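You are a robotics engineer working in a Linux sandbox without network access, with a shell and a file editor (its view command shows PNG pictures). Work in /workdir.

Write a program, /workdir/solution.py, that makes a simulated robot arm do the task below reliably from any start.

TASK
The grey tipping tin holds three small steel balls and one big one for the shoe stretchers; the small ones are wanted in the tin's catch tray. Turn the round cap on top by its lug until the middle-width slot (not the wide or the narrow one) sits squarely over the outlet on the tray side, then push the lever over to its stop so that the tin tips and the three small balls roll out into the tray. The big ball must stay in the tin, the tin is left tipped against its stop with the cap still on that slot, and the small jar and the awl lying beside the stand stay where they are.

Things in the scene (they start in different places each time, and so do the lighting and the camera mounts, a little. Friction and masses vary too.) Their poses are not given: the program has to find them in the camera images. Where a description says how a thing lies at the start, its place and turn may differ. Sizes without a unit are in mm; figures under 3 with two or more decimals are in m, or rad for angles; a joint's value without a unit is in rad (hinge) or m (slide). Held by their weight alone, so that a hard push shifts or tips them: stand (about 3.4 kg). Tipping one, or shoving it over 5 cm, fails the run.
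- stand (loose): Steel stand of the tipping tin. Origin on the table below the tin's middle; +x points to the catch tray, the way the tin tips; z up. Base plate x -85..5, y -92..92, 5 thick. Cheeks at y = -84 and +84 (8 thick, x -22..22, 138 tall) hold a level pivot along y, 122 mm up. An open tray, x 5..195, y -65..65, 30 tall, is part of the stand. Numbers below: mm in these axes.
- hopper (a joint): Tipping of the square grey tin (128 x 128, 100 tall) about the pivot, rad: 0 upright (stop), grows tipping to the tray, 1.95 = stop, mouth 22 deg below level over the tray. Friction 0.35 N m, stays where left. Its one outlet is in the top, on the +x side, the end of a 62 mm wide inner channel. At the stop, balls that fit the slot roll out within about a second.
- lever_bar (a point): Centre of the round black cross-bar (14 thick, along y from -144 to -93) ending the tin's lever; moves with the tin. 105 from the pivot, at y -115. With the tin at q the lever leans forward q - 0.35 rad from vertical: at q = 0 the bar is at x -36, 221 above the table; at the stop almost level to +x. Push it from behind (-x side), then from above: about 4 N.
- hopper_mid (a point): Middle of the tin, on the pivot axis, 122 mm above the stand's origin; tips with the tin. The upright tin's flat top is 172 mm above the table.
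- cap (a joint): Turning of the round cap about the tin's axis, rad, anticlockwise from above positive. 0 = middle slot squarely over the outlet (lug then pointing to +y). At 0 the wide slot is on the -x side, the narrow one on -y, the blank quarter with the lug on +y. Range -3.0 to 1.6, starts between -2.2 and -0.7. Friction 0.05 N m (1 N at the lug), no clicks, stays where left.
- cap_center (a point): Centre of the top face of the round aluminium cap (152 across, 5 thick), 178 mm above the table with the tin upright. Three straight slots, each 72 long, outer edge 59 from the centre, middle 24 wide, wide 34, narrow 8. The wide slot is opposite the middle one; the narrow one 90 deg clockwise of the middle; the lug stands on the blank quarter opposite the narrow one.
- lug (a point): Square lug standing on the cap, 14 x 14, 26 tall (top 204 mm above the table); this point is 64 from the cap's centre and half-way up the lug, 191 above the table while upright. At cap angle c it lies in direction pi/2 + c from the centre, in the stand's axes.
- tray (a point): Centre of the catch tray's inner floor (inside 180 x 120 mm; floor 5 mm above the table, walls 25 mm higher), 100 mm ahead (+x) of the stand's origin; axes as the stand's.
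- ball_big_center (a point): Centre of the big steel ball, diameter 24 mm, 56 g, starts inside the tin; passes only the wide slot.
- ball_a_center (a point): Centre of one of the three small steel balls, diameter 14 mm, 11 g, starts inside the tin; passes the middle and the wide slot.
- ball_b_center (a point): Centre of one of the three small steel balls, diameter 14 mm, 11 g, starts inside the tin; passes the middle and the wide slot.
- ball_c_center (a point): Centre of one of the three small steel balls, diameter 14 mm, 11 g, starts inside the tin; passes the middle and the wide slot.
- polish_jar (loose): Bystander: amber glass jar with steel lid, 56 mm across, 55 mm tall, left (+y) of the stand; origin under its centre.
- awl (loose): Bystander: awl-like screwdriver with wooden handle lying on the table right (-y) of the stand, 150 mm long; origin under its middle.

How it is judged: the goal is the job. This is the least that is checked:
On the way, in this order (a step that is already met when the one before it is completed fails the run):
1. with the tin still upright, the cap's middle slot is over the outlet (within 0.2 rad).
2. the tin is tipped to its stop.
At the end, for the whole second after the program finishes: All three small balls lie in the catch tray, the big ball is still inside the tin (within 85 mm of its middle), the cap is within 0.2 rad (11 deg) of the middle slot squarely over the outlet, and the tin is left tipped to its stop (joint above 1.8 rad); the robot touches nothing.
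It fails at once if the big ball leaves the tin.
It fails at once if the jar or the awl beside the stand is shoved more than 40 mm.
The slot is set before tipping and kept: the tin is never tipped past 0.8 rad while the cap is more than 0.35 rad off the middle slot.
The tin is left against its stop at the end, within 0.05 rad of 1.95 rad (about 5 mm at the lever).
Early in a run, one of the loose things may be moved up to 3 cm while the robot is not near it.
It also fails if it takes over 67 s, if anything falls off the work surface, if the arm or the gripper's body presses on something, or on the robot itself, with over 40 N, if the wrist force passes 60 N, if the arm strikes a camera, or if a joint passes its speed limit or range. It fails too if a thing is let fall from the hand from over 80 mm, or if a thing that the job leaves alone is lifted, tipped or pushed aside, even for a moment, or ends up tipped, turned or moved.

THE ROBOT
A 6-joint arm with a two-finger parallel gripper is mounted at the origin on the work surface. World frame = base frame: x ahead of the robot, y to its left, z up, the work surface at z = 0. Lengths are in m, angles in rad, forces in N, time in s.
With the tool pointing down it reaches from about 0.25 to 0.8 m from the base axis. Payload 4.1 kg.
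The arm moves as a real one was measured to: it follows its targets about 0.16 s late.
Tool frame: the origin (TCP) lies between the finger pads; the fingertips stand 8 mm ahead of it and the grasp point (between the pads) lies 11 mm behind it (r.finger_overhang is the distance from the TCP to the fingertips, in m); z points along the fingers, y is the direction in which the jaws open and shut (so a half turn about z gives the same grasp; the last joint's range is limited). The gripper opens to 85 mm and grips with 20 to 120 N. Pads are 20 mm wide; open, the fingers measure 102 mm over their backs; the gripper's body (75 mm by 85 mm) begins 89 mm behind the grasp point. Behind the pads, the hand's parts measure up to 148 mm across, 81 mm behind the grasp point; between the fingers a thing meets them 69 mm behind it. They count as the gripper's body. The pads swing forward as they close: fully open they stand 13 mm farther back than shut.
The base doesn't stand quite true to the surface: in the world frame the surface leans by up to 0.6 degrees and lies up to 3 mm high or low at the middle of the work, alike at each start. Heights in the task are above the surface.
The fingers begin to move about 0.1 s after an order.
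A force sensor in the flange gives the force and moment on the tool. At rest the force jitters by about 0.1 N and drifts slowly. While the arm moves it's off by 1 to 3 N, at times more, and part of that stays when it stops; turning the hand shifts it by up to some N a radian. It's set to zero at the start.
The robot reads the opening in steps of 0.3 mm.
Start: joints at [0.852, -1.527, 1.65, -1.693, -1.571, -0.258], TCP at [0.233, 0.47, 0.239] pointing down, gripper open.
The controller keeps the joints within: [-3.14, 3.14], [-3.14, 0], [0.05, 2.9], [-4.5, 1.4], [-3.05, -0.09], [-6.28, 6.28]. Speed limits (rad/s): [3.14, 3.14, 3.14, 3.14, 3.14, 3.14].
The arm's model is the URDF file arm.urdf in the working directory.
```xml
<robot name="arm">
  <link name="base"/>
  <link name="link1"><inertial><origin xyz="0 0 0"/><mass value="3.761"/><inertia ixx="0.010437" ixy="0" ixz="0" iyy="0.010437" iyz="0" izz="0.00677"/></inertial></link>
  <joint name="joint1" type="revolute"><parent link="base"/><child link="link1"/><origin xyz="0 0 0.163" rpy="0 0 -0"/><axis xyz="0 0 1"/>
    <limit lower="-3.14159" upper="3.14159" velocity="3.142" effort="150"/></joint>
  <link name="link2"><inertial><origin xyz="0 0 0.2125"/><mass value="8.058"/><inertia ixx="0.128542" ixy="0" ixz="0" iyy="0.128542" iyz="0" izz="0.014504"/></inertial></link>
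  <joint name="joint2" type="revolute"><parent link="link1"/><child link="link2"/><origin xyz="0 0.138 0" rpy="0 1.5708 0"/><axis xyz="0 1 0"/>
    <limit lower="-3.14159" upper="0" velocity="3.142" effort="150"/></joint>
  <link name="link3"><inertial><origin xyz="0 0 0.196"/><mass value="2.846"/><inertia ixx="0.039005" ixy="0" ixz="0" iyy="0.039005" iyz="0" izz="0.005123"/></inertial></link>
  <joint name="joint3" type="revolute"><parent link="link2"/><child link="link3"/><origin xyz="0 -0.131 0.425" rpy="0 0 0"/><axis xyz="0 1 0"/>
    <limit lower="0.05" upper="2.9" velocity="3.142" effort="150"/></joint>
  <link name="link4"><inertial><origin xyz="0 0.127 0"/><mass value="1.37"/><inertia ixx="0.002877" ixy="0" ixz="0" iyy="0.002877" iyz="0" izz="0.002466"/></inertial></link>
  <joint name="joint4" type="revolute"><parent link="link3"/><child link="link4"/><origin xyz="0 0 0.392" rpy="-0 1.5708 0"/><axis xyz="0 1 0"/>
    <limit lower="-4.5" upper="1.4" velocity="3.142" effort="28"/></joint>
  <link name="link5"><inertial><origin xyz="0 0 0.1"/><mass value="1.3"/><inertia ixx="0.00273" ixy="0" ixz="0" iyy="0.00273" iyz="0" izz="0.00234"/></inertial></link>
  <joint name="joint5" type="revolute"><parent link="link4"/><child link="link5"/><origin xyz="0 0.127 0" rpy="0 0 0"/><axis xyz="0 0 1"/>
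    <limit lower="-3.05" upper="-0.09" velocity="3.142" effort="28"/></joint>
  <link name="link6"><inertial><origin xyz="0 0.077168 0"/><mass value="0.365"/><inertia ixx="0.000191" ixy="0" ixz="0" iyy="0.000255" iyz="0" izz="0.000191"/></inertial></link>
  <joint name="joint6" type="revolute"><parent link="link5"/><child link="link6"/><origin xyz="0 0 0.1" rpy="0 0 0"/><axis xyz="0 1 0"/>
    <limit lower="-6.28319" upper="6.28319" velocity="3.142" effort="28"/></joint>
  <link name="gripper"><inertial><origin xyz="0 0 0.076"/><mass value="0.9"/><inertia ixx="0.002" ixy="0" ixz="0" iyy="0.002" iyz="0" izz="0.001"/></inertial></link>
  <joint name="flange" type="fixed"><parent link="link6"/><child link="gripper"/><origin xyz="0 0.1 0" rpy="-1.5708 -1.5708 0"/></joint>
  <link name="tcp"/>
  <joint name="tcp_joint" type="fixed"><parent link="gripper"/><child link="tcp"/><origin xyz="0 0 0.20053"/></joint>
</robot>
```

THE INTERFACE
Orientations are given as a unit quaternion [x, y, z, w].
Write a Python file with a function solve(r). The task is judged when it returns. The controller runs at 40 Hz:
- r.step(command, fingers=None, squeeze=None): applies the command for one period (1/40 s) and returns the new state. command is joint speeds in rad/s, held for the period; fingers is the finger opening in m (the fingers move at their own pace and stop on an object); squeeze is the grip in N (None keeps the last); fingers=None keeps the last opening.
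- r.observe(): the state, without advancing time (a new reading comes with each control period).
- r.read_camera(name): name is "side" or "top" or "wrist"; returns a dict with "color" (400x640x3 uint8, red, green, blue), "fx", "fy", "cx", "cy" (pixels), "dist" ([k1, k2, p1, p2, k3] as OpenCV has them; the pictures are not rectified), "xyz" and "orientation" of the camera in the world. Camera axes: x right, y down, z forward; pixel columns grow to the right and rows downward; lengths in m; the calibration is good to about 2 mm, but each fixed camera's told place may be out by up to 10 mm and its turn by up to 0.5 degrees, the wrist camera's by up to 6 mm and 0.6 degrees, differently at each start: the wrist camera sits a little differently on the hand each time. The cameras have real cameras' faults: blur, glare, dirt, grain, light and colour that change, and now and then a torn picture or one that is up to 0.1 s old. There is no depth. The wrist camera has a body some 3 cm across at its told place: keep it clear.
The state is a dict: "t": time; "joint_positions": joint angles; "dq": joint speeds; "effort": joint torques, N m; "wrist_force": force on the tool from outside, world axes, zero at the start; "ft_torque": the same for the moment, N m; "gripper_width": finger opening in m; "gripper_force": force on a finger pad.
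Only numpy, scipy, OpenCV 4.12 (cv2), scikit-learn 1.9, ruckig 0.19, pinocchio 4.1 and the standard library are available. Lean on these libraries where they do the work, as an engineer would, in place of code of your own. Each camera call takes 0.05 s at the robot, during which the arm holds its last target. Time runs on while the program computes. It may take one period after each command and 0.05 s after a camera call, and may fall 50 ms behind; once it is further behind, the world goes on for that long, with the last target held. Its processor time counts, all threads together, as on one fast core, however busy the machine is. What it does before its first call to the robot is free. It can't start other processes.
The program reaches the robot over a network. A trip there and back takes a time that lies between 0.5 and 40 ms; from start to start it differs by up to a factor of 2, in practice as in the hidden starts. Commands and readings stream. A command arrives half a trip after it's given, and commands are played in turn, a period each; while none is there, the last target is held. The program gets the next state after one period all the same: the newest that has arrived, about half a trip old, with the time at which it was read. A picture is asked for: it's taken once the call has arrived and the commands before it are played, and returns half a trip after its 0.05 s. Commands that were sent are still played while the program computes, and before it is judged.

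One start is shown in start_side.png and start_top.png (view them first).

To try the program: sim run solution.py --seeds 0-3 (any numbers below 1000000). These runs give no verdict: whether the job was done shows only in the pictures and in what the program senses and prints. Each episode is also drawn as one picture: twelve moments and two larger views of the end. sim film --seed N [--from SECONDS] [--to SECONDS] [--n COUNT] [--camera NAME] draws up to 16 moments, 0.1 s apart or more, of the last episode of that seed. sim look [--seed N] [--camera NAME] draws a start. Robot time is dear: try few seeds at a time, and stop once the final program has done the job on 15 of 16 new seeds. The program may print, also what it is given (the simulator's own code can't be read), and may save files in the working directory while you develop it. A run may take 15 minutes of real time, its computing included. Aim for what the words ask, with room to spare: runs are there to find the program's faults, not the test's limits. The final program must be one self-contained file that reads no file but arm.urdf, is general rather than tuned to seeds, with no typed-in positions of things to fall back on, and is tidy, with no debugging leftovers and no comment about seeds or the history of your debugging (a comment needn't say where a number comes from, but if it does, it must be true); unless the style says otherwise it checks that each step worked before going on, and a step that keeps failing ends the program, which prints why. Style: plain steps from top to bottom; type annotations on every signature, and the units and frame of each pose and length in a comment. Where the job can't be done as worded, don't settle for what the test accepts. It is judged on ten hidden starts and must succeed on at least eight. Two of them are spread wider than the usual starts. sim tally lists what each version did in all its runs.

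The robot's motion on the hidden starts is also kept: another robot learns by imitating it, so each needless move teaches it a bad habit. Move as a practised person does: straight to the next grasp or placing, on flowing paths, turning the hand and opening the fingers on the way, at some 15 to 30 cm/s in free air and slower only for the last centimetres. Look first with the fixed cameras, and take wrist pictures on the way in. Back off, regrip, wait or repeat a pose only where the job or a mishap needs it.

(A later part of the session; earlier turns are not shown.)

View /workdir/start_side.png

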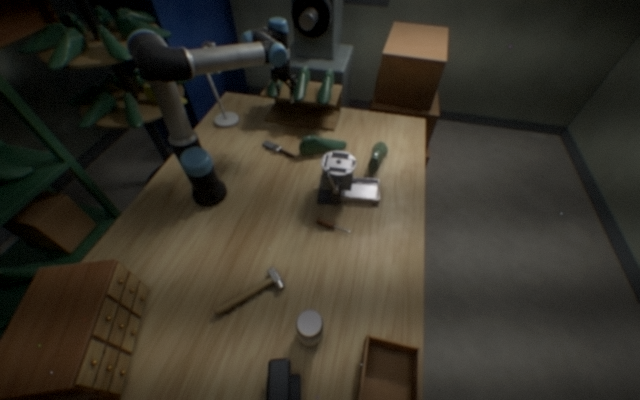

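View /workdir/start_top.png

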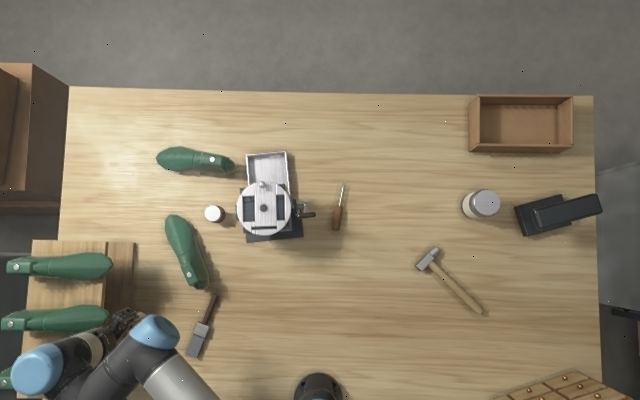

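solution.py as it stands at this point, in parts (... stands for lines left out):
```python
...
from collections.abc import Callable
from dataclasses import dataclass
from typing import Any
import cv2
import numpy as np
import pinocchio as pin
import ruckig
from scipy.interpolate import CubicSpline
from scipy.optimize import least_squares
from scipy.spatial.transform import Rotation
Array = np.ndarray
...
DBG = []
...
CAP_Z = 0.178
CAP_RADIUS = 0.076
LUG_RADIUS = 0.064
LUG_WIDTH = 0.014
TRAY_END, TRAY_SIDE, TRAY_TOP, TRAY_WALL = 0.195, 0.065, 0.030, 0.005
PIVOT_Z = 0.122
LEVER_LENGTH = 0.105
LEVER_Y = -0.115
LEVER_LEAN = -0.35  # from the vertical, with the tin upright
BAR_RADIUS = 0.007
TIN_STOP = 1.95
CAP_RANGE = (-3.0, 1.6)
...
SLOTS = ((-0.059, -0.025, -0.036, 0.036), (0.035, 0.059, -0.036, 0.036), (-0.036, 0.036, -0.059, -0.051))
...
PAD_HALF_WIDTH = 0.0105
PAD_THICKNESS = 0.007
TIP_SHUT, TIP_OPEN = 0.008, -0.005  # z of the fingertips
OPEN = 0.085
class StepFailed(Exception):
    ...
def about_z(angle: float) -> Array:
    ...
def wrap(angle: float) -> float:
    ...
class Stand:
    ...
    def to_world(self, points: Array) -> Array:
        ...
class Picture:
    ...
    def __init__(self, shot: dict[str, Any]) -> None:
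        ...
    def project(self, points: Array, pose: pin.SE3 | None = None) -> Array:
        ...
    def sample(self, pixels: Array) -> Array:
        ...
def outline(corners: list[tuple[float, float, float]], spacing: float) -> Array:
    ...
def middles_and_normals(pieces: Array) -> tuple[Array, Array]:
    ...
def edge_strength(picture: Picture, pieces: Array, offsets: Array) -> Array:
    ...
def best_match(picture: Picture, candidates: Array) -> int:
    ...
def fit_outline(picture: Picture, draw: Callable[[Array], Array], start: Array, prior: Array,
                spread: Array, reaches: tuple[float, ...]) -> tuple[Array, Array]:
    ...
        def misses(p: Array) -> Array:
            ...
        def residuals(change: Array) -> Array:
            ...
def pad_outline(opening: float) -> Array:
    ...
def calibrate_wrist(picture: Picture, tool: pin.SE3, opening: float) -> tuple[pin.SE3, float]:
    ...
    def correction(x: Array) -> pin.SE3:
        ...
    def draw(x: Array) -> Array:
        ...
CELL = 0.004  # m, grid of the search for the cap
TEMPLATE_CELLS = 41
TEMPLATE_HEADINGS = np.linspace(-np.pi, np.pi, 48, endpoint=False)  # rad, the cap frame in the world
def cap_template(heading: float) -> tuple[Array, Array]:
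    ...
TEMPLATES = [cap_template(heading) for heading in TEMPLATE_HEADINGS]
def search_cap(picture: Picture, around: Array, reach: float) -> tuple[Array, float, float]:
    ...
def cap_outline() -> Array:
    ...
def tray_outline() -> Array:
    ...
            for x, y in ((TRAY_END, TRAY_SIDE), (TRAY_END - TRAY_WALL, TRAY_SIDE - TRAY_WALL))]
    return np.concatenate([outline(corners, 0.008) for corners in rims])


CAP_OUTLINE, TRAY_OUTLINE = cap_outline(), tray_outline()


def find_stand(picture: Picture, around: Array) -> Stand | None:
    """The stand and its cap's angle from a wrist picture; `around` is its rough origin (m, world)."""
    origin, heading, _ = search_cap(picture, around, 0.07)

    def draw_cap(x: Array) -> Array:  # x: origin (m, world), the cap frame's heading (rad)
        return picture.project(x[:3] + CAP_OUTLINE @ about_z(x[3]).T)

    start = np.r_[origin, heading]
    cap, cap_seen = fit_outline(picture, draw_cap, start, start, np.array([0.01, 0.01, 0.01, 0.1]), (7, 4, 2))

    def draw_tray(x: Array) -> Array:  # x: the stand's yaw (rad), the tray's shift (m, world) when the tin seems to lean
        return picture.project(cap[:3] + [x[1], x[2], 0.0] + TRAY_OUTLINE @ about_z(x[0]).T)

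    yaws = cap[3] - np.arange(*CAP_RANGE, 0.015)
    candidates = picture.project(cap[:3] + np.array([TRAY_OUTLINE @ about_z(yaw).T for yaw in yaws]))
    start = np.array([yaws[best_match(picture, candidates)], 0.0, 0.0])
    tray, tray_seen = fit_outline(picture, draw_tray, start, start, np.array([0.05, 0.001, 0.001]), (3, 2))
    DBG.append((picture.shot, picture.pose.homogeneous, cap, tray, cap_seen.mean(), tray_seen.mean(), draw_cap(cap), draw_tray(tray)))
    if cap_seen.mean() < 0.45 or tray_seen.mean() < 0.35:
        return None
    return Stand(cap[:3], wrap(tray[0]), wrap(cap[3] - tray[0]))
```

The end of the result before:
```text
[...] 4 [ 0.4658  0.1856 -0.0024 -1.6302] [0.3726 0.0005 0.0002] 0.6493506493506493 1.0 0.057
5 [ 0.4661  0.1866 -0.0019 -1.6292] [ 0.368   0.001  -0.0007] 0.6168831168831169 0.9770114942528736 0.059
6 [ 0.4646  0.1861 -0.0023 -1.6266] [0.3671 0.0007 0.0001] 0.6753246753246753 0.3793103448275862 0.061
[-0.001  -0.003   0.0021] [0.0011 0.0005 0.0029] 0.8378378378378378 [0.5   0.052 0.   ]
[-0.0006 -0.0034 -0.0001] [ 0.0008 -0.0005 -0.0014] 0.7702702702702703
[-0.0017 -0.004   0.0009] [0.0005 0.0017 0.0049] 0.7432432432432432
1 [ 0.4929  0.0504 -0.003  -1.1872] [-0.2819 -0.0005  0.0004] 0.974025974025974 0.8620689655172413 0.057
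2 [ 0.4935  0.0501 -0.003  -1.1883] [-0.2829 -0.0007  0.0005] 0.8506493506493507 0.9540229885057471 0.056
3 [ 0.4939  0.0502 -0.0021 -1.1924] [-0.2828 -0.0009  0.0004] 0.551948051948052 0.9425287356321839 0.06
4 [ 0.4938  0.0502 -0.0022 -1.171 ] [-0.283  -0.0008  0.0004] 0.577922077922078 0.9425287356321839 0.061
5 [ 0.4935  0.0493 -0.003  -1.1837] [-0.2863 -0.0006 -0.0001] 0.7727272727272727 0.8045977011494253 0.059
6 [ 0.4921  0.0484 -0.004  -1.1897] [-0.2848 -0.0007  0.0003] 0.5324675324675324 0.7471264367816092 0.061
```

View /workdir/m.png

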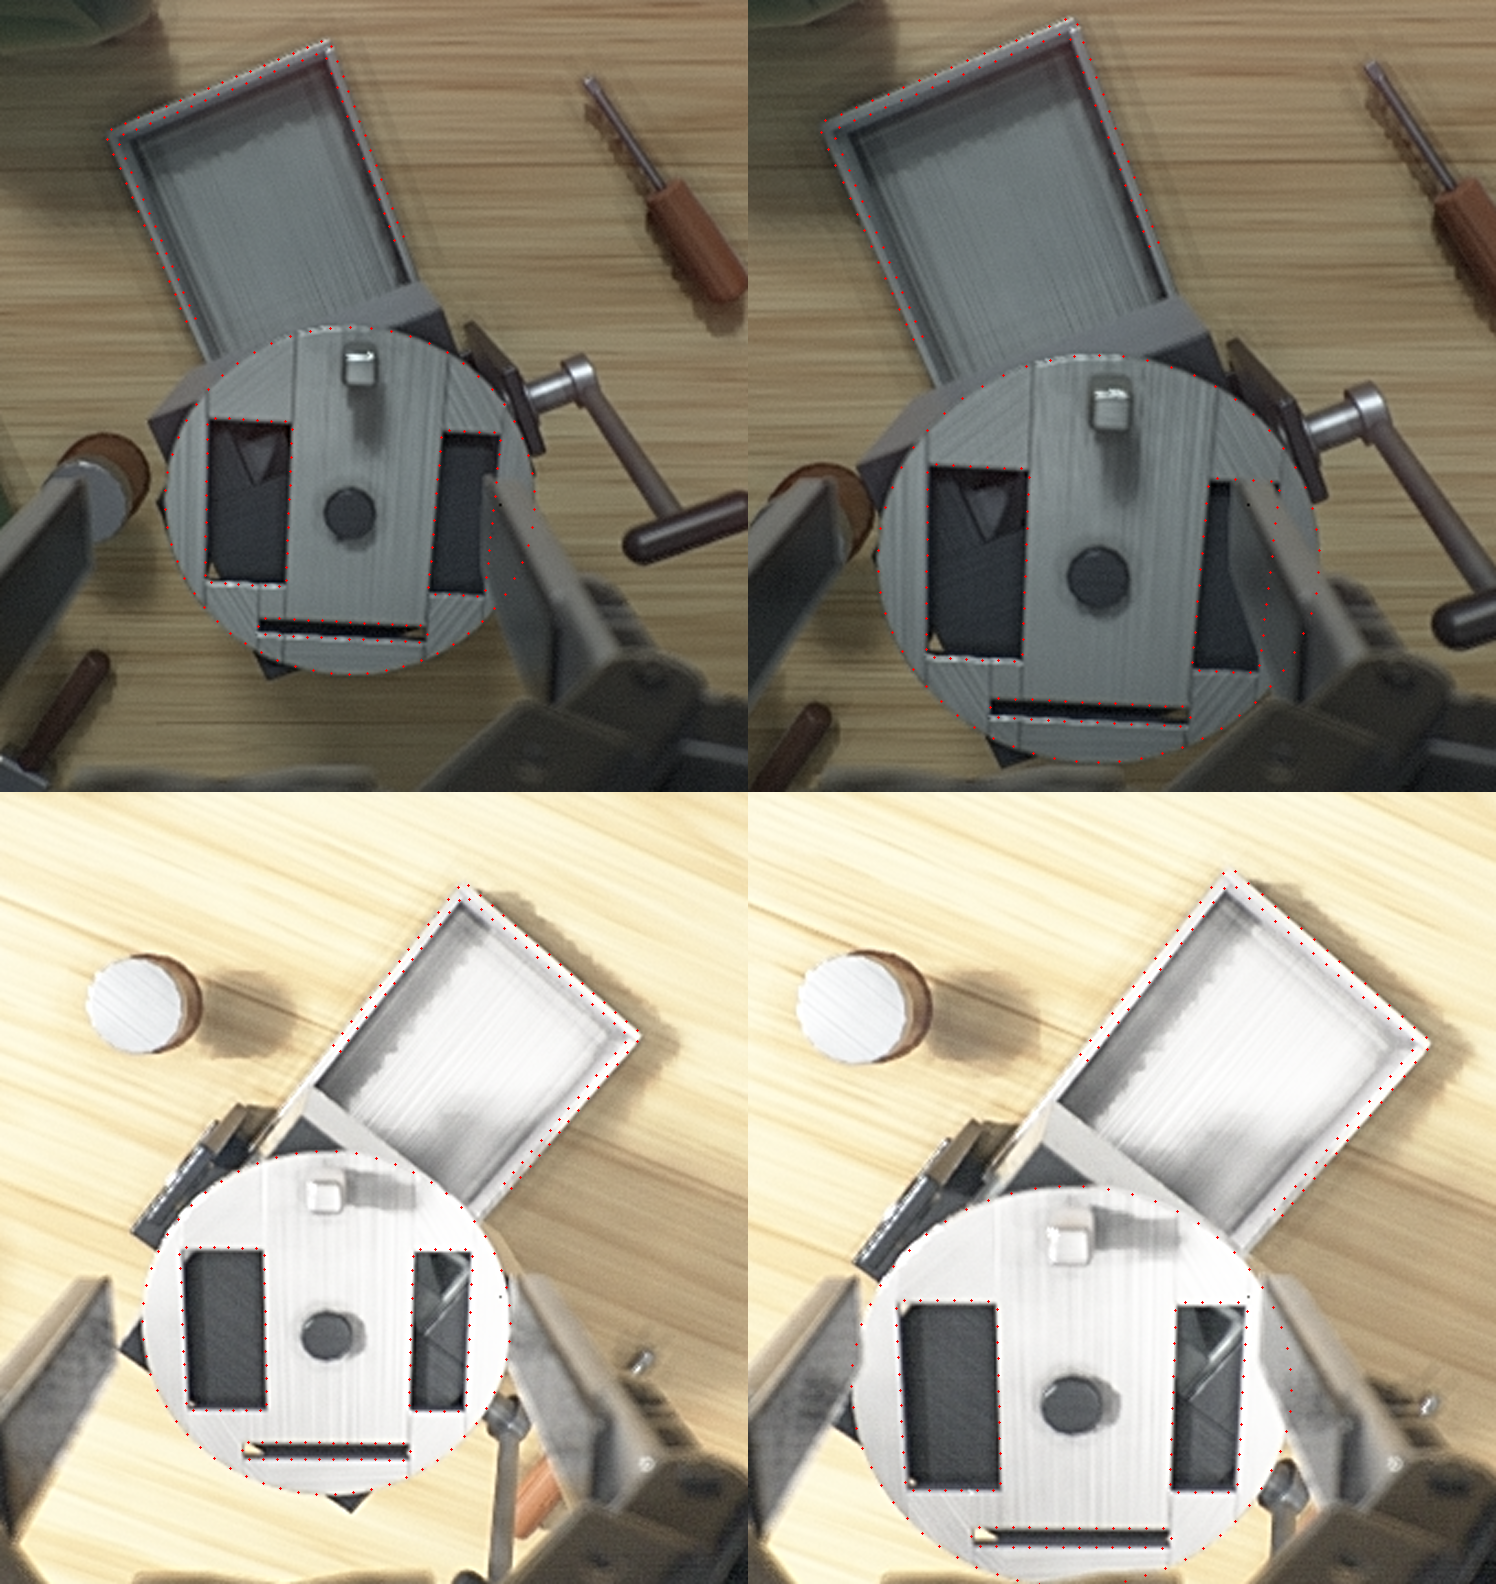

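```bash
cd /workdir; python3 - <<'E'
s=open('solution.py').read()
s=s[:s.index("def find_stand(")]
s+='''def find_cap(picture: Picture, around: Array, reach: float) -> tuple[Array, float] | None:
    """The stand's origin (m, world) and the cap frame's heading (rad, world) from a wrist picture.

    The origin is sought within `reach` (m) of `around` (m, world). None if the cap isn't seen well.
    """
    origin, heading, score = search_cap(picture, around, reach)

    def draw(x: Array) -> Array:
        return picture.project(x[:3] + CAP_OUTLINE @ about_z(x[3]).T)

    start = np.r_[origin, heading]
    x, seen = fit_outline(picture, draw, start, start, np.array([0.01, 0.01, 0.01, 0.1]), (7, 4, 2))
    print("DBG cap", x.round(4), round(score, 2), round(seen.mean(), 2))
    return (x[:3], x[3]) if seen.mean() > 0.35 else None


def find_stand(picture: Picture, around: Array) -> Stand | None:
    """The stand near `around` (m, world) from a wrist picture; None if cap or tray isn't seen well."""
    cap = find_cap(picture, around, 0.07)
    if cap is None:
        return None
    origin, heading = cap

    def draw(x: Array) -> Array:  # the stand's yaw (rad) and the tray's shift by a slight lean (m, world)
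        return picture.project(origin + [x[1], x[2], 0.0] + TRAY_OUTLINE @ about_z(x[0]).T)

    yaws = heading - np.arange(*CAP_RANGE, 0.015)
    candidates = picture.project(origin + np.array([TRAY_OUTLINE @ about_z(yaw).T for yaw in yaws]))
    start = np.array([yaws[best_match(picture, candidates)], 0.0, 0.0])
    x, seen = fit_outline(picture, draw, start, start, np.array([0.05, 0.001, 0.001]), (3, 2))
    print("DBG tray", x.round(4), round(seen.mean(), 2))
    return Stand(origin, wrap(x[0]), wrap(heading - x[0])) if seen.mean() > 0.45 else None


# ---------------------------------------------------------------- the arm

PERIOD = 0.025  # s
YAW_LENGTH = 0.15  # m of path that one rad of the hand's turn counts as
FREE_SPEED = 0.28  # m/s
FORCE_LIMIT = 25.0  # N


class Arm:
    """Streams the downward-pointing hand along smooth paths, and takes its pictures."""

    def __init__(self, robot: Any) -> None:
        self.model = pin.buildModelFromUrdf("arm.urdf")
        self.data = self.model.createData()
        self.tcp = self.model.getFrameId("tcp")
        self.robot = robot
        self.state = robot.observe()
        self.joints = np.array(self.state["joint_positions"])  # rad, as last commanded
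        self.target = self.hand()  # hand pose, as last commanded
        self.velocity = np.zeros(4)  # of the target: m/s, the yaw counted by YAW_LENGTH
        self.wrist_correction = pin.SE3.Identity()  # told camera pose to true one, camera frame

    def tool(self, joints: Array) -> pin.SE3:
        """The tool frame in the world (m) at these joint angles (rad)."""
        pin.framesForwardKinematics(self.model, self.data, joints)
        return self.data.oMf[self.tcp].copy()

    def hand(self) -> Array:
        """The measured hand pose."""
        tool = self.tool(np.array(self.state["joint_positions"]))
        return np.r_[tool.translation, np.arctan2(tool.rotation[1, 0], tool.rotation[0, 0])]

    def step(self, pose: Array, fingers: float | None = None) -> None:
        """Command a hand pose and a finger opening (m) for one period."""
        joints, rotation = self.joints, about_z(pose[3]) @ np.diag([1.0, -1.0, -1.0])
        for _ in range(3):
            tool = self.tool(joints)
            error = np.r_[pose[:3] - tool.translation, pin.log3(rotation @ tool.rotation.T)]
            jacobian = pin.computeFrameJacobian(self.model, self.data, joints, self.tcp, pin.LOCAL_WORLD_ALIGNED)
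            joints = joints + np.linalg.solve(jacobian, error)
        speeds = (joints - self.joints) / PERIOD
        if np.abs(speeds).max() > 3.0:
            raise StepFailed("the path is out of the arm's easy reach")
        self.state = self.robot.step(speeds, fingers=fingers, squeeze=20.0)
        self.joints, self.target = joints, pose
        DBG.append((pose, self.hand(), self.state))
        if np.linalg.norm(self.state["wrist_force"]) > FORCE_LIMIT:
            raise StepFailed("the hand ran into something")

    def hold(self, duration: float) -> None:
        """Stay put for a time (s)."""
        self.velocity = np.zeros(4)
        for _ in range(round(duration / PERIOD)):
            self.step(self.target)

    def follow(self, poses: list[Array], speed: float, end_speed: float = 0.0, fingers: float | None = None) -> None:
        """Move through the hand poses on one smooth curve that carries on from the present motion.

        Speeds are in m/s; the fingers go to their opening (m) on the way.
        """
        weights = np.array([1.0, 1.0, 1.0, YAW_LENGTH])
        points = np.array([self.target, *poses]) * weights
        knots = np.r_[0.0, np.cumsum(np.linalg.norm(np.diff(points, axis=0), axis=1))]
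        start_speed = np.linalg.norm(self.velocity)
        first = (1, self.velocity / start_speed) if start_speed > 1e-3 else "natural"
        curve = CubicSpline(knots, points, bc_type=(first, "natural"))

        limits, timing = ruckig.InputParameter(1), ruckig.Trajectory(1)
        limits.current_position, limits.current_velocity = [0.0], [start_speed]
        limits.target_position, limits.target_velocity = [knots[-1]], [end_speed]
        limits.max_velocity, limits.max_acceleration, limits.max_jerk = [speed], [0.9], [8.0]
        ruckig.Ruckig(1).calculate(limits, timing)

        for t in np.linspace(0.0, timing.duration, int(np.ceil(timing.duration / PERIOD)) + 1)[1:]:
            self.step(curve(timing.at_time(t)[0][0]) / weights, fingers)
        direction = curve(knots[-1], 1)
        self.velocity = end_speed * direction / np.linalg.norm(direction)

    def wrist_picture(self) -> Picture:
        """A wrist picture, with the camera's pose corrected."""
        picture = Picture(self.robot.read_camera("wrist"))
        picture.pose = picture.pose * self.wrist_correction
        PICS.append((picture.shot, picture.pose.homogeneous, self.state["t"]))
        return picture


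def hand_at(stand: Stand, point: Array | tuple[float, float, float], turn: float = 0.0) -> Array:
    """Hand pose with the TCP at a point (m, stand frame) and the jaws square to a lug at cap angle `turn` (rad)."""
    return np.r_[stand.to_world(np.array(point)), stand.yaw + np.pi / 2 + turn]


def over_lug(stand: Stand, cap: float, height: float) -> Array:
    """Hand pose with the jaws astride the lug's place at a cap angle (rad), the TCP at a height (m, stand frame)."""
    return hand_at(stand, about_z(cap) @ [0.0, LUG_RADIUS, height], cap)


def at_lever(stand: Stand, tin: float) -> Array:
    """Hand pose in which the shut fingertips touch the back of the lever's bar at a tin angle (rad).

    The two tips count as one round end, which rolls from behind the bar to above it.
    """
    lean, standoff = tin + LEVER_LEAN, BAR_RADIUS + PAD_THICKNESS
    x = LEVER_LENGTH * np.sin(lean) - standoff * np.cos(lean)
    z = PIVOT_Z + LEVER_LENGTH * np.cos(lean) + standoff * np.sin(lean)
    return hand_at(stand, (x, LEVER_Y, z - PAD_THICKNESS + TIP_SHUT))


# ---------------------------------------------------------------- the steps

TRIES = 4
WORK_MIDDLE, WORK_REACH = np.array([0.55, 0.0, 0.0]), 0.42  # m, world: the part of the table that is searched
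FAR_VIEW_Z, NEAR_VIEW_Z = 0.33, 0.27  # m, stand frame: TCP heights for the wrist pictures
FORK_Z = 0.194  # m, stand frame: TCP height with the fingertips 8 mm above the cap
CLEAR_Z = 0.225  # m, stand frame: TCP height with the fingertips above the lug
FORK = 0.016  # m: jaws that lead the lug without clamping it, so the stand is never dragged
CAP_TOLERANCE = 0.08  # rad
STOP_FORCE = 9.0  # N


def calibrate_wrist_camera(arm: Arm) -> None:
    """Find how the wrist camera sits on the hand; the arm is still and the fingers are open."""
    for _ in range(TRIES):
        correction, seen = calibrate_wrist(arm.wrist_picture(), arm.tool(arm.joints), arm.state["gripper_width"])
        print("DBG cal", correction.translation.round(4), round(seen, 2))
        if seen > 0.6:
            arm.wrist_correction = correction
            return
    raise StepFailed("the wrist camera can't make out the finger pads")


def look_from_above(arm: Arm) -> Stand:
    """Rough place of the lug from the top camera. The heading found is the cap's, so `cap` is given as 0."""
    for _ in range(TRIES):
        origin, heading, score = search_cap(Picture(arm.robot.read_camera("top")), WORK_MIDDLE, WORK_REACH)
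        print("DBG top", origin.round(4), round(heading, 2), round(score, 2))
        if score > 0.65:
            return Stand(origin, wrap(heading + np.pi / 2) - np.pi / 2, 0.0)
    raise StepFailed("the top camera can't find the cap")


def agree(a: Stand, b: Stand) -> bool:
    """Whether two sightings show the same; a late or torn picture from the moving hand does not."""
    return bool(np.linalg.norm(a.origin - b.origin) < 0.004 and abs(a.yaw - b.yaw) < 0.025 and abs(a.cap - b.cap) < 0.05)


def approach_lug(arm: Arm, rough: Stand) -> Stand:
    """Come down towards the lug, measuring the stand with the wrist camera on the way."""
    arm.follow([over_lug(rough, rough.cap, FAR_VIEW_Z + 0.015) + np.r_[0.12 * (arm.target - over_lug(rough, rough.cap, 0))[:2], 0, 0],
                over_lug(rough, rough.cap, FAR_VIEW_Z - 0.015)], FREE_SPEED, 0.10, OPEN)
    earlier = find_stand(arm.wrist_picture(), rough.origin)
    best = earlier or rough
    arm.follow([over_lug(best, best.cap, NEAR_VIEW_Z), over_lug(best, best.cap, NEAR_VIEW_Z - 0.015)], 0.15, 0.06)
    for _ in range(2 * TRIES):
        stand = find_stand(arm.wrist_picture(), best.origin)
        if stand and earlier and agree(stand, earlier):
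            return stand
        earlier = stand or earlier
        arm.hold(0.1)
    raise StepFailed("the wrist camera gets no steady sight of the cap and the tray")


def turn_cap(arm: Arm, stand: Stand) -> None:
    """Set the jaws astride the lug and lead it round until the middle slot is over the outlet."""
    arm.follow([over_lug(stand, stand.cap, CLEAR_Z), over_lug(stand, stand.cap, FORK_Z)], 0.10, fingers=0.026)
    end = -np.sign(stand.cap) * (FORK - LUG_WIDTH) / 2 / LUG_RADIUS  # the jaws run ahead by their play
    arm.follow([over_lug(stand, cap, FORK_Z) for cap in np.linspace(stand.cap, end, 13)[1:]], 0.26, fingers=FORK)


def go_behind_lever(arm: Arm, stand: Stand) -> None:
    """Lift off the lug and cross over the cap to just behind the lever's bar, shutting the fingers."""
    behind = at_lever(stand, -0.17)
    arm.follow([over_lug(stand, 0.0, FORK_Z + 0.015), hand_at(stand, (-0.004, 0.045, CLEAR_Z + 0.003))], 0.15, 0.15)
    arm.follow([hand_at(stand, (-0.062, -0.070, CLEAR_Z)), behind], FREE_SPEED, fingers=0.0)


def measure_cap(arm: Arm, stand: Stand) -> float:
    """The cap's angle (rad) from a wrist picture."""
    for _ in range(TRIES):
        cap = find_cap(arm.wrist_picture(), stand.origin, 0.02)
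        if cap is not None:
            return wrap(cap[1] - stand.yaw)
        arm.hold(0.1)
    raise StepFailed("the wrist camera can't see the cap to check it")


def push_lever(arm: Arm, stand: Stand) -> None:
    """Push the bar over its arc, and feel for the stop over the last millimetres."""
    free = arm.state["wrist_force"][2]
    creep = 0.008  # m/s
    print("DBG push", arm.state["t"], len(DBG))
    arm.follow([at_lever(stand, tin) for tin in np.linspace(0.0, TIN_STOP - 0.045, 16)], 0.13, creep)
    print("DBG creep", arm.state["t"], len(DBG))
    lowest = at_lever(stand, TIN_STOP)[2] - 0.008
    while arm.state["wrist_force"][2] - free < STOP_FORCE:
        if arm.target[2] < lowest:
            raise StepFailed("the fingers felt no stop where it should be")
        arm.step(arm.target - [0.0, 0.0, creep * PERIOD, 0.0])
    arm.velocity = np.zeros(4)
    print("DBG stop", arm.state["t"], len(DBG), round(arm.hand()[2] - at_lever(stand, TIN_STOP)[2], 4))


def withdraw(arm: Arm, stand: Stand) -> None:
    """Rise off the bar to where the wrist camera looks into the tray."""
    arm.follow([arm.target + [0.0, 0.0, 0.03, 0.0], hand_at(stand, (0.16, -0.075, 0.24))], 0.2)


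def solve(r: Any) -> None:
    arm = Arm(r)
    try:
        stand = look_from_above(arm)
        calibrate_wrist_camera(arm)
        stand = approach_lug(arm, stand)
        turn_cap(arm, stand)
        go_behind_lever(arm, stand)
        print("DBG cap now", measure_cap(arm, stand))
        push_lever(arm, stand)
        withdraw(arm, stand)
        for _ in range(3):
            arm.wrist_picture()
            arm.hold(0.4)
    except StepFailed as failure:
        print(f"Stopped: {failure}.")
    import pickle
    pickle.dump((DBG, PICS, vars(stand)), open("d/r_%.4f_%.4f.pkl" % tuple(stand.origin[:2]), "wb"))
'''
s=s.replace("DBG = []","DBG = []\nPICS = []")
open('solution.py','w').write(s)
E
sim run solution.py --seeds 0
```

```text
seed 0: ran (12.6 s)
  peaks (forces smoothed over 0.04 s; joint_speed as a share of its limit): {'wrist_N': 18.4, 'joint_speed': 0.45}
  printed:
    DBG top [0.498 0.052 0.   ] -1.18 0.87
    DBG cal [-0.0009 -0.0029  0.0024] 0.81
    DBG cap [ 0.4933  0.0502 -0.0026 -1.1851] 0.89 0.8
    DBG tray [-0.2812 -0.0011  0.0008] 0.87
    DBG cap [ 0.4929  0.0499 -0.0037 -1.1853] 0.88 0.88
    DBG tray [-0.2813 -0.0003  0.0004] 0.87
    DBG cap [ 0.4924  0.0486 -0.0054 -0.2627] 0.71 0.52
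    DBG cap now 0.0185522420096369
    DBG push 6.1167 236
    DBG creep 8.1167 314
    DBG stop 8.9167 346 -0.0003
seed 0 drawn, picture: /workdir/pics/film_5_0.png
1 run
```

View /workdir/pics/film_5_0.png

```bash
cd /workdir; cat > t2.py <<'E'
import pickle,glob,cv2,numpy as np,os
np.set_printoptions(precision=1,suppress=True,linewidth=150)
D,P,st=pickle.load(open(max(glob.glob('d/r_*'),key=os.path.getmtime),'rb'))
import solution as S
R=S.about_z(st['yaw'])
for i,(p,h,s) in enumerate(D):
    if (i%4==0 and i<360) or 335<i<360: print(i,round(s['t'],2),(p[:3]-st['origin'])@R*1e3,(h[:3]-st['origin'])@R*1e3,round(h[3],2),s['wrist_force']@R,round(s['gripper_width']*1e3,1),round(s['gripper_force'],1))
ims=[p[0]['color'][...,::-1] for p in P[1:7]]
cv2.imwrite('m.png',np.vstack([np.hstack(ims[i:i+2]) for i in (0,2,4)]))
E
python3 t2.py
```

View /workdir/m.png

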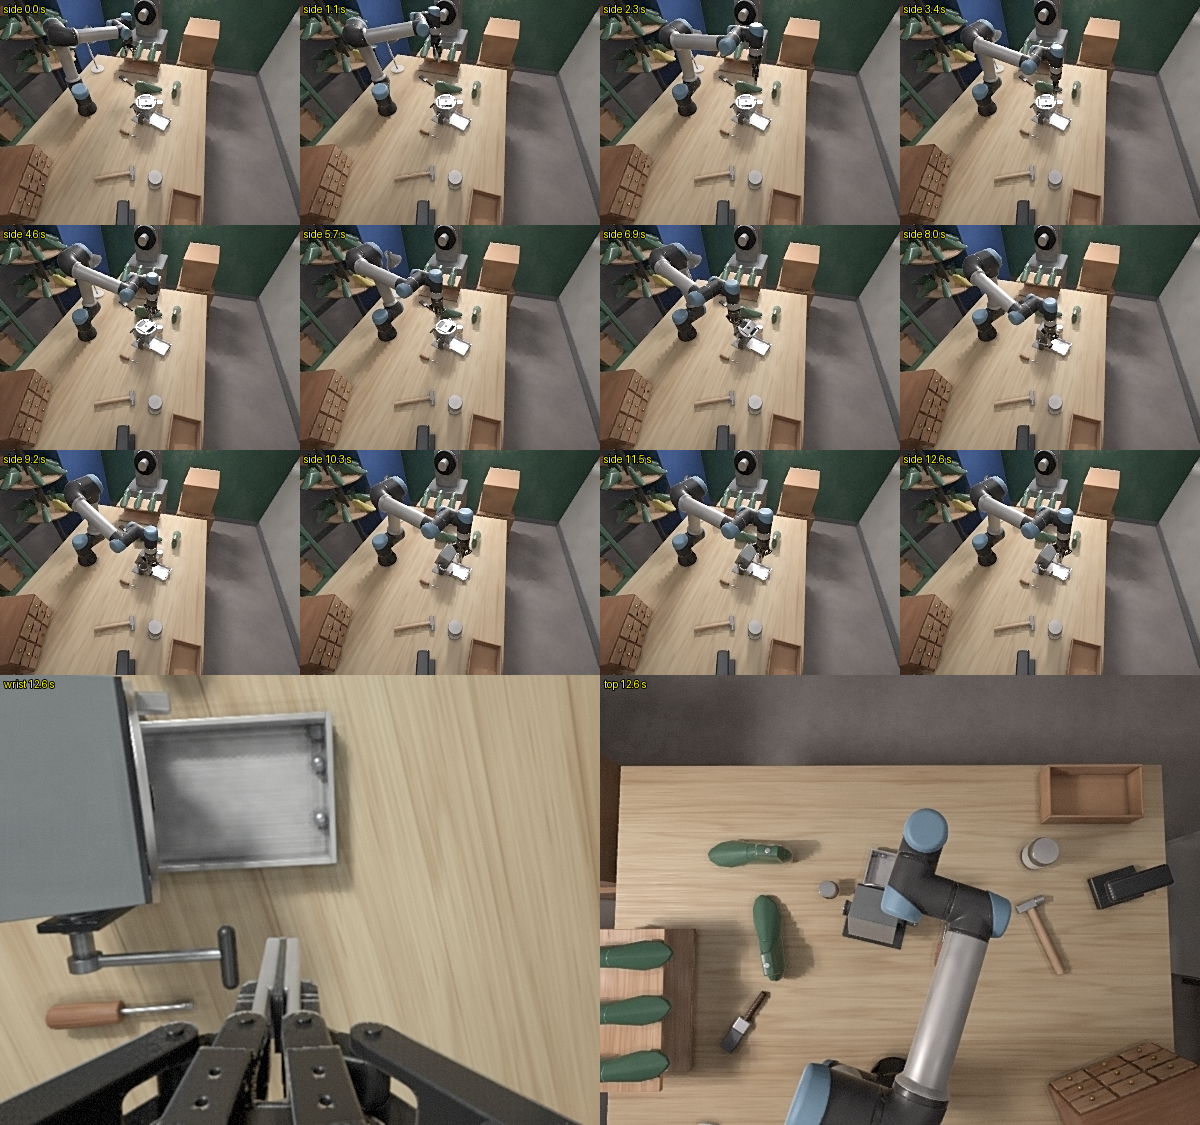

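```text
0 0.13 [-365.9  331.7  242.8] [-365.9  331.7  242.8] 1.11 [-0.1 -0.2  0.1] 85.4 0.0
4 0.23 [-363.9  330.3  244.1] [-365.8  331.7  242.9] 1.11 [-0.4 -0.1 -0.3] 85.0 0.0
8 0.33 [-355.4  324.5  249.6] [-364.3  330.6  243.9] 1.11 [-1.2 -0.  -0.5] 85.0 0.0
12 0.43 [-339.7  313.7  259.6] [-358.1  326.3  247.8] 1.09 [-1.3  0.4 -0.8] 85.0 0.0
16 0.53 [-318.4  299.1  273.1] [-345.5  317.9  255.7] 1.05 [-1.1  1.5 -1.8] 85.0 0.0
20 0.63 [-296.1  283.8  286.9] [-327.2  305.6  267.3] 1.01 [-0.6  1.2 -1. ] 85.0 0.0
24 0.73 [-273.8  268.5  300.1] [-305.9  291.3  280.5] 0.95 [ 0.3 -0.  -0.7] 85.0 0.0
28 0.83 [-251.6  253.3  312.6] [-283.9  276.4  293.8] 0.89 [-0.  -0.4  0.5] 85.0 0.0
32 0.93 [-229.4  238.   324.3] [-261.8  261.2  306.6] 0.83 [ 1.2 -0.3 -1.4] 85.0 0.0
36 1.03 [-207.3  222.9  334.9] [-239.6  246.   318.6] 0.78 [1.7 0.7 0.5] 85.0 0.0
40 1.13 [-185.3  207.8  344.4] [-217.5  230.8  329.7] 0.73 [ 2.4  0.8 -0.6] 85.0 0.0
44 1.23 [-163.3  192.7  352.4] [-195.5  215.7  339.6] 0.67 [ 2.5 -0.2 -0.6] 85.0 0.0
48 1.33 [-141.5  177.7  358.9] [-173.6  200.6  348.3] 0.63 [ 1.9 -0.3 -0.3] 85.0 0.0
52 1.43 [-119.7  162.8  363.7] [-151.7  185.6  355.4] 0.58 [ 3.4 -1.  -0.1] 85.0 0.0
56 1.53 [-98.1 147.9 366.5] [-129.9  170.6  361. ] 0.54 [ 2.2 -0.3 -0.4] 85.0 0.0
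60 1.63 [-76.6 133.2 367.4] [-108.3  155.7  364.8] 0.5 [ 3.9 -0.8  0.9] 85.0 0.0
64 1.73 [-55.2 118.5 366. ] [-86.7 140.9 366.6] 0.47 [ 4.5  0.  -0.2] 85.0 0.0
68 1.83 [-34.  103.9 362.2] [-65.3 126.2 366.2] 0.45 [ 3.6 -0.6 -0.1] 85.0 0.0
72 1.93 [-12.9  89.5 355.8] [-44.  111.6 363.5] 0.42 [ 4.6 -0.5  0.7] 85.0 0.0
76 2.03 [  7.9  75.2 346.7] [-22.9  97.  358.4] 0.41 [ 4.7 -0.4  0.3] 85.0 0.0
80 2.13 [ 28.   61.4 335.5] [ -1.9  82.7 350.6] 0.4 [ 4.1 -0.7  0.3] 85.0 0.0
84 2.23 [ 43.2  51.  325.9] [ 18.2  68.8 340.6] 0.39 [ 4.2 -0.9  0. ] 85.0 0.0
88 2.33 [ 52.5  44.6 319.9] [ 35.   57.  330.8] 0.39 [ 5.1 -0.5 -0.8] 85.0 0.0
92 2.48 [ 58.2  40.3 313.9] [ 50.3  46.2 321. ] 0.39 [ 4.6 -1.7 -0.8] 85.0 0.0
96 2.58 [ 58.2  38.4 301.1] [ 55.6  42.3 316. ] 0.39 [ 5.1 -0.9  0.8] 85.0 0.0
100 2.68 [ 53.7  39.1 284.5] [ 57.5  39.7 306. ] 0.39 [ 4.9 -1.7  0.1] 85.0 0.0
104 2.78 [ 50.3  40.  268.6] [ 55.3  39.3 291.7] 0.39 [ 5.3 -0.9 -1. ] 85.0 0.0
108 2.88 [ 50.4  40.  259.1] [ 52.2  39.8 276.5] 0.39 [ 4.7 -1.4 -0.3] 85.0 0.0
112 3.04 [ 50.8  39.9 253. ] [ 50.7  40.  260.4] 0.39 [ 4.6 -0.7 -0.3] 85.0 0.0
116 3.14 [ 50.9  39.7 244.2] [ 50.8  39.9 255.3] 0.39 [ 4.7 -1.9  0.1] 79.1 0.0
120 3.24 [ 50.6  39.6 234.4] [ 50.9  39.8 247.9] 0.39 [ 4.7 -1.3  0.4] 64.2 0.0
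124 3.34 [ 50.3  39.6 224.6] [ 50.8  39.7 238.9] 0.39 [ 4.5 -1.6 -0.2] 49.3 0.0
128 3.44 [ 50.1  39.6 214.7] [ 50.6  39.6 229.3] 0.39 [ 4.2 -1.3  0.4] 34.0 0.0
132 3.54 [ 50.2  39.6 204.9] [ 50.3  39.6 219.5] 0.39 [ 4.6 -1.2 -0.7] 26.0 0.0
136 3.64 [ 50.3  39.6 196.5] [ 50.3  39.6 209.7] 0.39 [ 4.4 -1.5 -1. ] 26.0 0.0
140 3.74 [ 50.3  39.6 194. ] [ 50.2  39.6 201. ] 0.39 [ 4.1 -1.3 -0.8] 26.0 0.0
144 3.84 [ 50.2  39.7 194. ] [ 50.2  39.5 196.2] 0.39 [ 4.5 -1.5 -0.2] 26.0 0.0
148 3.94 [ 48.7  41.5 194. ] [ 50.1  39.8 194.6] 0.39 [ 4.1 -1.2 -0.4] 17.0 0.0
152 4.04 [ 44.8  45.7 194. ] [ 49.2  40.9 194.3] 0.42 [ 4.9 -1.8  1. ] 16.0 0.4
156 4.14 [ 38.2  51.4 194. ] [ 46.3  44.1 194.1] 0.48 [ 5.3 -2.2  0.4] 16.0 0.5
160 4.24 [ 29.7  56.7 194. ] [ 41.   48.9 194.1] 0.6 [ 5.4 -1.3  0.4] 16.0 0.5
164 4.34 [ 20.6  60.6 194. ] [ 33.5  54.2 194. ] 0.74 [ 3.6 -0.6 -1.3] 16.0 0.5
168 4.44 [ 11.2  63.  194. ] [ 24.9  58.5 194. ] 0.89 [ 3.3 -0.1 -1.1] 16.0 0.5
172 4.54 [  3.9  63.9 194. ] [ 15.8  61.6 194. ] 1.04 [ 1.4  1.1 -1.6] 16.0 0.5
176 4.64 [ -0.  64. 194.] [  8.   63.1 194.1] 1.16 [ 0.6 -0.8 -1.1] 16.0 0.4
180 4.74 [ -1.  64. 194.] [  2.7  63.7 194.1] 1.25 [-0.4 -1.2 -0.6] 16.0 0.4
184 4.84 [ -0.9  64.1 194.6] [  0.3  63.9 194.1] 1.29 [-0.7 -0.7  0.1] 16.0 0.4
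188 4.94 [ -0.4  64.7 200.9] [ -0.6  64.  194.6] 1.3 [-0.7  0.  -1.6] 16.0 0.4
192 5.04 [ -0.2  62.3 213. ] [ -0.5  64.3 198.9] 1.3 [-1.2 -0.4 -1. ] 16.0 0.0
196 5.14 [ -2.4  51.8 223.4] [ -0.4  62.6 208.1] 1.29 [-1.9 -0.2 -2. ] 16.0 0.0
200 5.24 [ -5.7  38.8 231.7] [ -1.6  55.4 218.4] 1.29 [-0.9  0.3 -0.6] 16.0 0.0
204 5.34 [-12.4  23.  238.1] [ -4.3  44.2 227.4] 1.29 [-1.4  0.6  0.3] 10.1 0.0
208 5.44 [-25.3   0.6 241.2] [ -9.8  29.6 234.6] 1.29 [-0.9  0.5  0.5] 0.0 0.0
212 5.54 [-40.8 -24.1 238.8] [-19.9   9.8 239.2] 1.29 [-1.   0.6  0.6] 0.0 0.0
216 5.64 [-54.6 -49.3 232.2] [-33.4 -13.5 239.3] 1.29 [-2.  -0.   0.3] 0.0 0.0
220 5.74 [-63.  -74.5 223.3] [-47.  -38.1 235. ] 1.29 [-1.5  0.1  1. ] 0.0 0.0
224 5.84 [-64.8 -95.7 215. ] [-57.1 -62.8 227.5] 1.29 [-1.1 -0.5 -0.2] 0.0 0.0
228 5.94 [ -64.6 -109.   209.6] [-62.1 -84.8 219.4] 1.29 [-1.  -0.5 -0.3] 0.0 0.0
232 6.04 [ -64.3 -114.5  207.4] [ -63.7 -101.   212.8] 1.29 [-1.3 -1.  -0.1] 0.0 0.0
236 6.19 [ -64.3 -115.   207.2] [ -64.2 -112.4  208.3] 1.29 [-1.2 -0.8 -0.3] 0.0 0.0
240 6.29 [ -62.2 -115.   208.6] [ -64.2 -114.3  207.5] 1.29 [-1.5 -0.3 -0.4] 0.0 0.0
244 6.39 [ -54. -115.  214.] [ -62.7 -114.7  208.4] 1.29 [-1.8 -0.3 -0.6] 0.0 0.0
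248 6.49 [ -42.7 -115.   220. ] [ -56.9 -114.9  212.2] 1.29 [-2.6 -0.3 -0.8] 0.0 0.0
252 6.59 [ -30.5 -115.   224.4] [ -47.7 -115.   217.2] 1.29 [-6.  -0.7 -4. ] -0.0 1.6
256 6.69 [ -18.  -115.   227.4] [ -36.5 -115.   221.8] 1.29 [-4.4  0.3 -3.4] -0.0 1.7
260 6.79 [  -5.2 -115.   228.8] [ -24.4 -115.   225.4] 1.29 [-5.7 -0.5 -3.6] -0.0 1.8
264 6.89 [   7.7 -115.   228.6] [ -11.8 -115.   227.5] 1.29 [-5.6 -0.5 -2.3] -0.0 1.8
268 6.99 [  20.5 -115.   226.9] [   1.  -115.   228.1] 1.29 [-5.6 -0.3 -4. ] -0.0 2.0
272 7.09 [  33.  -115.   223.7] [  13.7 -115.   227. ] 1.29 [-7.4 -0.3 -3.9] -0.0 2.5
276 7.19 [  45.  -115.   218.9] [  26.3 -115.1  224.6] 1.29 [-6.  -0.9 -1.7] -0.0 2.2
280 7.29 [  56.3 -115.   212.7] [  38.6 -115.1  220.7] 1.29 [-6.7 -0.7 -1.5] -0.0 2.2
284 7.39 [  66.8 -115.   205.2] [  50.1 -115.   215.1] 1.29 [-7.1  0.6 -0.7] -0.0 2.2
288 7.49 [  76.3 -115.   196.5] [  61.  -114.9  208.4] 1.29 [-7.2  1.6  0.7] -0.0 2.2
292 7.59 [  84.6 -115.   186.7] [  71.  -114.8  200.2] 1.29 [-7.   1.9 -0.2] -0.0 2.0
296 7.69 [  91.8 -115.   175.9] [  79.8 -114.7  191. ] 1.29 [-7.5  2.4  0.7] -0.0 2.4
300 7.79 [  97.5 -115.   164.4] [  87.6 -114.6  180.7] 1.29 [-7.4  3.2  1.3] -0.0 2.4
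304 7.89 [ 101.8 -115.   152.2] [  94.  -114.7  169.6] 1.29 [-6.7  2.   2.3] -0.0 2.8
308 7.99 [ 104.1 -115.   142.1] [  98.9 -114.6  157.8] 1.29 [-8.2  2.   2.2] -0.0 2.7
312 8.09 [ 104.7 -115.   138.9] [ 101.9 -114.7  147.3] 1.29 [-8.1  2.2  2.3] -0.0 2.7
316 8.19 [ 104.8 -115.   138.1] [ 103.4 -114.7  141.4] 1.29 [-7.6  1.4  2.1] -0.0 2.6
320 8.29 [ 104.8 -115.   137.3] [ 103.9 -114.8  138.8] 1.29 [-8.2  1.1  2.3] -0.0 2.7
324 8.39 [ 104.8 -115.   136.5] [ 104.2 -114.8  137.7] 1.29 [-7.9  0.7  2.6] -0.0 2.6
328 8.49 [ 104.8 -115.   135.7] [ 104.2 -114.8  136.7] 1.29 [-7.2  1.   2.4] -0.0 2.6
332 8.59 [ 104.8 -115.   134.9] [ 104.3 -114.8  135.9] 1.29 [-7.1  1.1  2.3] -0.0 2.5
336 8.69 [ 104.8 -115.   134.1] [ 104.3 -114.8  135.1] 1.29 [-6.9  0.9  2.6] -0.0 2.5
337 8.72 [ 104.8 -115.   133.9] [ 104.3 -114.8  135. ] 1.29 [-6.5  0.9  2.7] -0.0 2.4
338 8.74 [ 104.8 -115.   133.7] [ 104.3 -114.8  134.7] 1.29 [-6.3  0.9  2.6] -0.0 2.3
339 8.77 [ 104.8 -115.   133.5] [ 104.4 -114.8  134.6] 1.29 [-6.2  1.1  2.4] -0.0 2.4
340 8.79 [ 104.8 -115.   133.3] [ 104.4 -114.8  134.4] 1.29 [-6.1  1.1  2.5] -0.0 2.3
341 8.82 [ 104.8 -115.   133.1] [ 104.4 -114.8  134.2] 1.29 [-6.4  1.2  2.2] -0.0 2.2
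342 8.84 [ 104.8 -115.   132.9] [ 104.4 -114.8  134. ] 1.29 [-5.7  1.   2.6] -0.0 2.0
343 8.87 [ 104.8 -115.   132.7] [ 104.4 -114.8  133.8] 1.29 [-6.6  1.3  4.8] -0.0 3.3
344 8.89 [ 104.8 -115.   132.5] [ 104.5 -114.8  133.7] 1.29 [-8.   1.3  8.2] -0.0 4.9
345 8.92 [ 104.8 -115.   132.3] [ 104.5 -114.8  133.6] 1.29 [-9.   1.2 10.3] -0.0 6.0
346 8.94 [ 104.8 -115.   132.3] [ 104.5 -114.8  133.6] 1.29 [-9.9  1.2 12.3] -0.0 7.1
347 8.97 [ 104.8 -115.   132.4] [ 104.6 -114.8  133.5] 1.29 [-11.    1.   14.7] -0.0 8.1
348 8.99 [ 104.7 -115.   132.8] [ 104.6 -114.8  133.5] 1.29 [-11.6   1.2  16.3] -0.0 8.8
349 9.02 [ 104.7 -115.1  133.5] [ 104.6 -114.8  133.4] 1.29 [-12.    1.2  16.8] -0.0 9.2
350 9.04 [ 104.6 -115.1  134.8] [ 104.6 -114.8  133.5] 1.29 [-11.8   1.2  15.9] -0.0 8.8
351 9.07 [ 104.5 -115.2  136.5] [ 104.6 -114.9  133.5] 1.29 [-10.8   0.8  12.9] -0.0 7.4
352 9.09 [ 104.4 -115.3  138.8] [ 104.5 -114.8  133.7] 1.29 [-8.9  0.9  7.7] -0.0 4.8
353 9.12 [ 104.3 -115.4  141.7] [ 104.4 -114.9  134. ] 1.29 [-5.   0.3  0.6] -0.0 1.3
354 9.14 [ 104.1 -115.4  145.1] [ 104.4 -115.   134.6] 1.29 [-1.3 -0.  -0.7] -0.0 0.0
355 9.17 [ 104.1 -115.5  149. ] [ 104.4 -115.1  135.6] 1.29 [-1.3 -0.1 -1. ] -0.0 0.0
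356 9.19 [ 104.1 -115.5  153.2] [ 104.3 -115.2  137.1] 1.29 [-1.1 -1.1 -0.9] 0.0 0.0
357 9.22 [ 104.3 -115.3  157.7] [ 104.2 -115.3  139.1] 1.29 [-1.8 -0.8 -1.6] 0.0 0.0
358 9.24 [ 104.8 -115.   162.3] [ 104.2 -115.3  141.6] 1.29 [-1.7 -0.  -1.4] 0.0 0.0
359 9.27 [ 105.5 -114.5  166.9] [ 104.2 -115.3  144.4] 1.29 [-1.3  0.1 -0.7] 0.0 0.0
```

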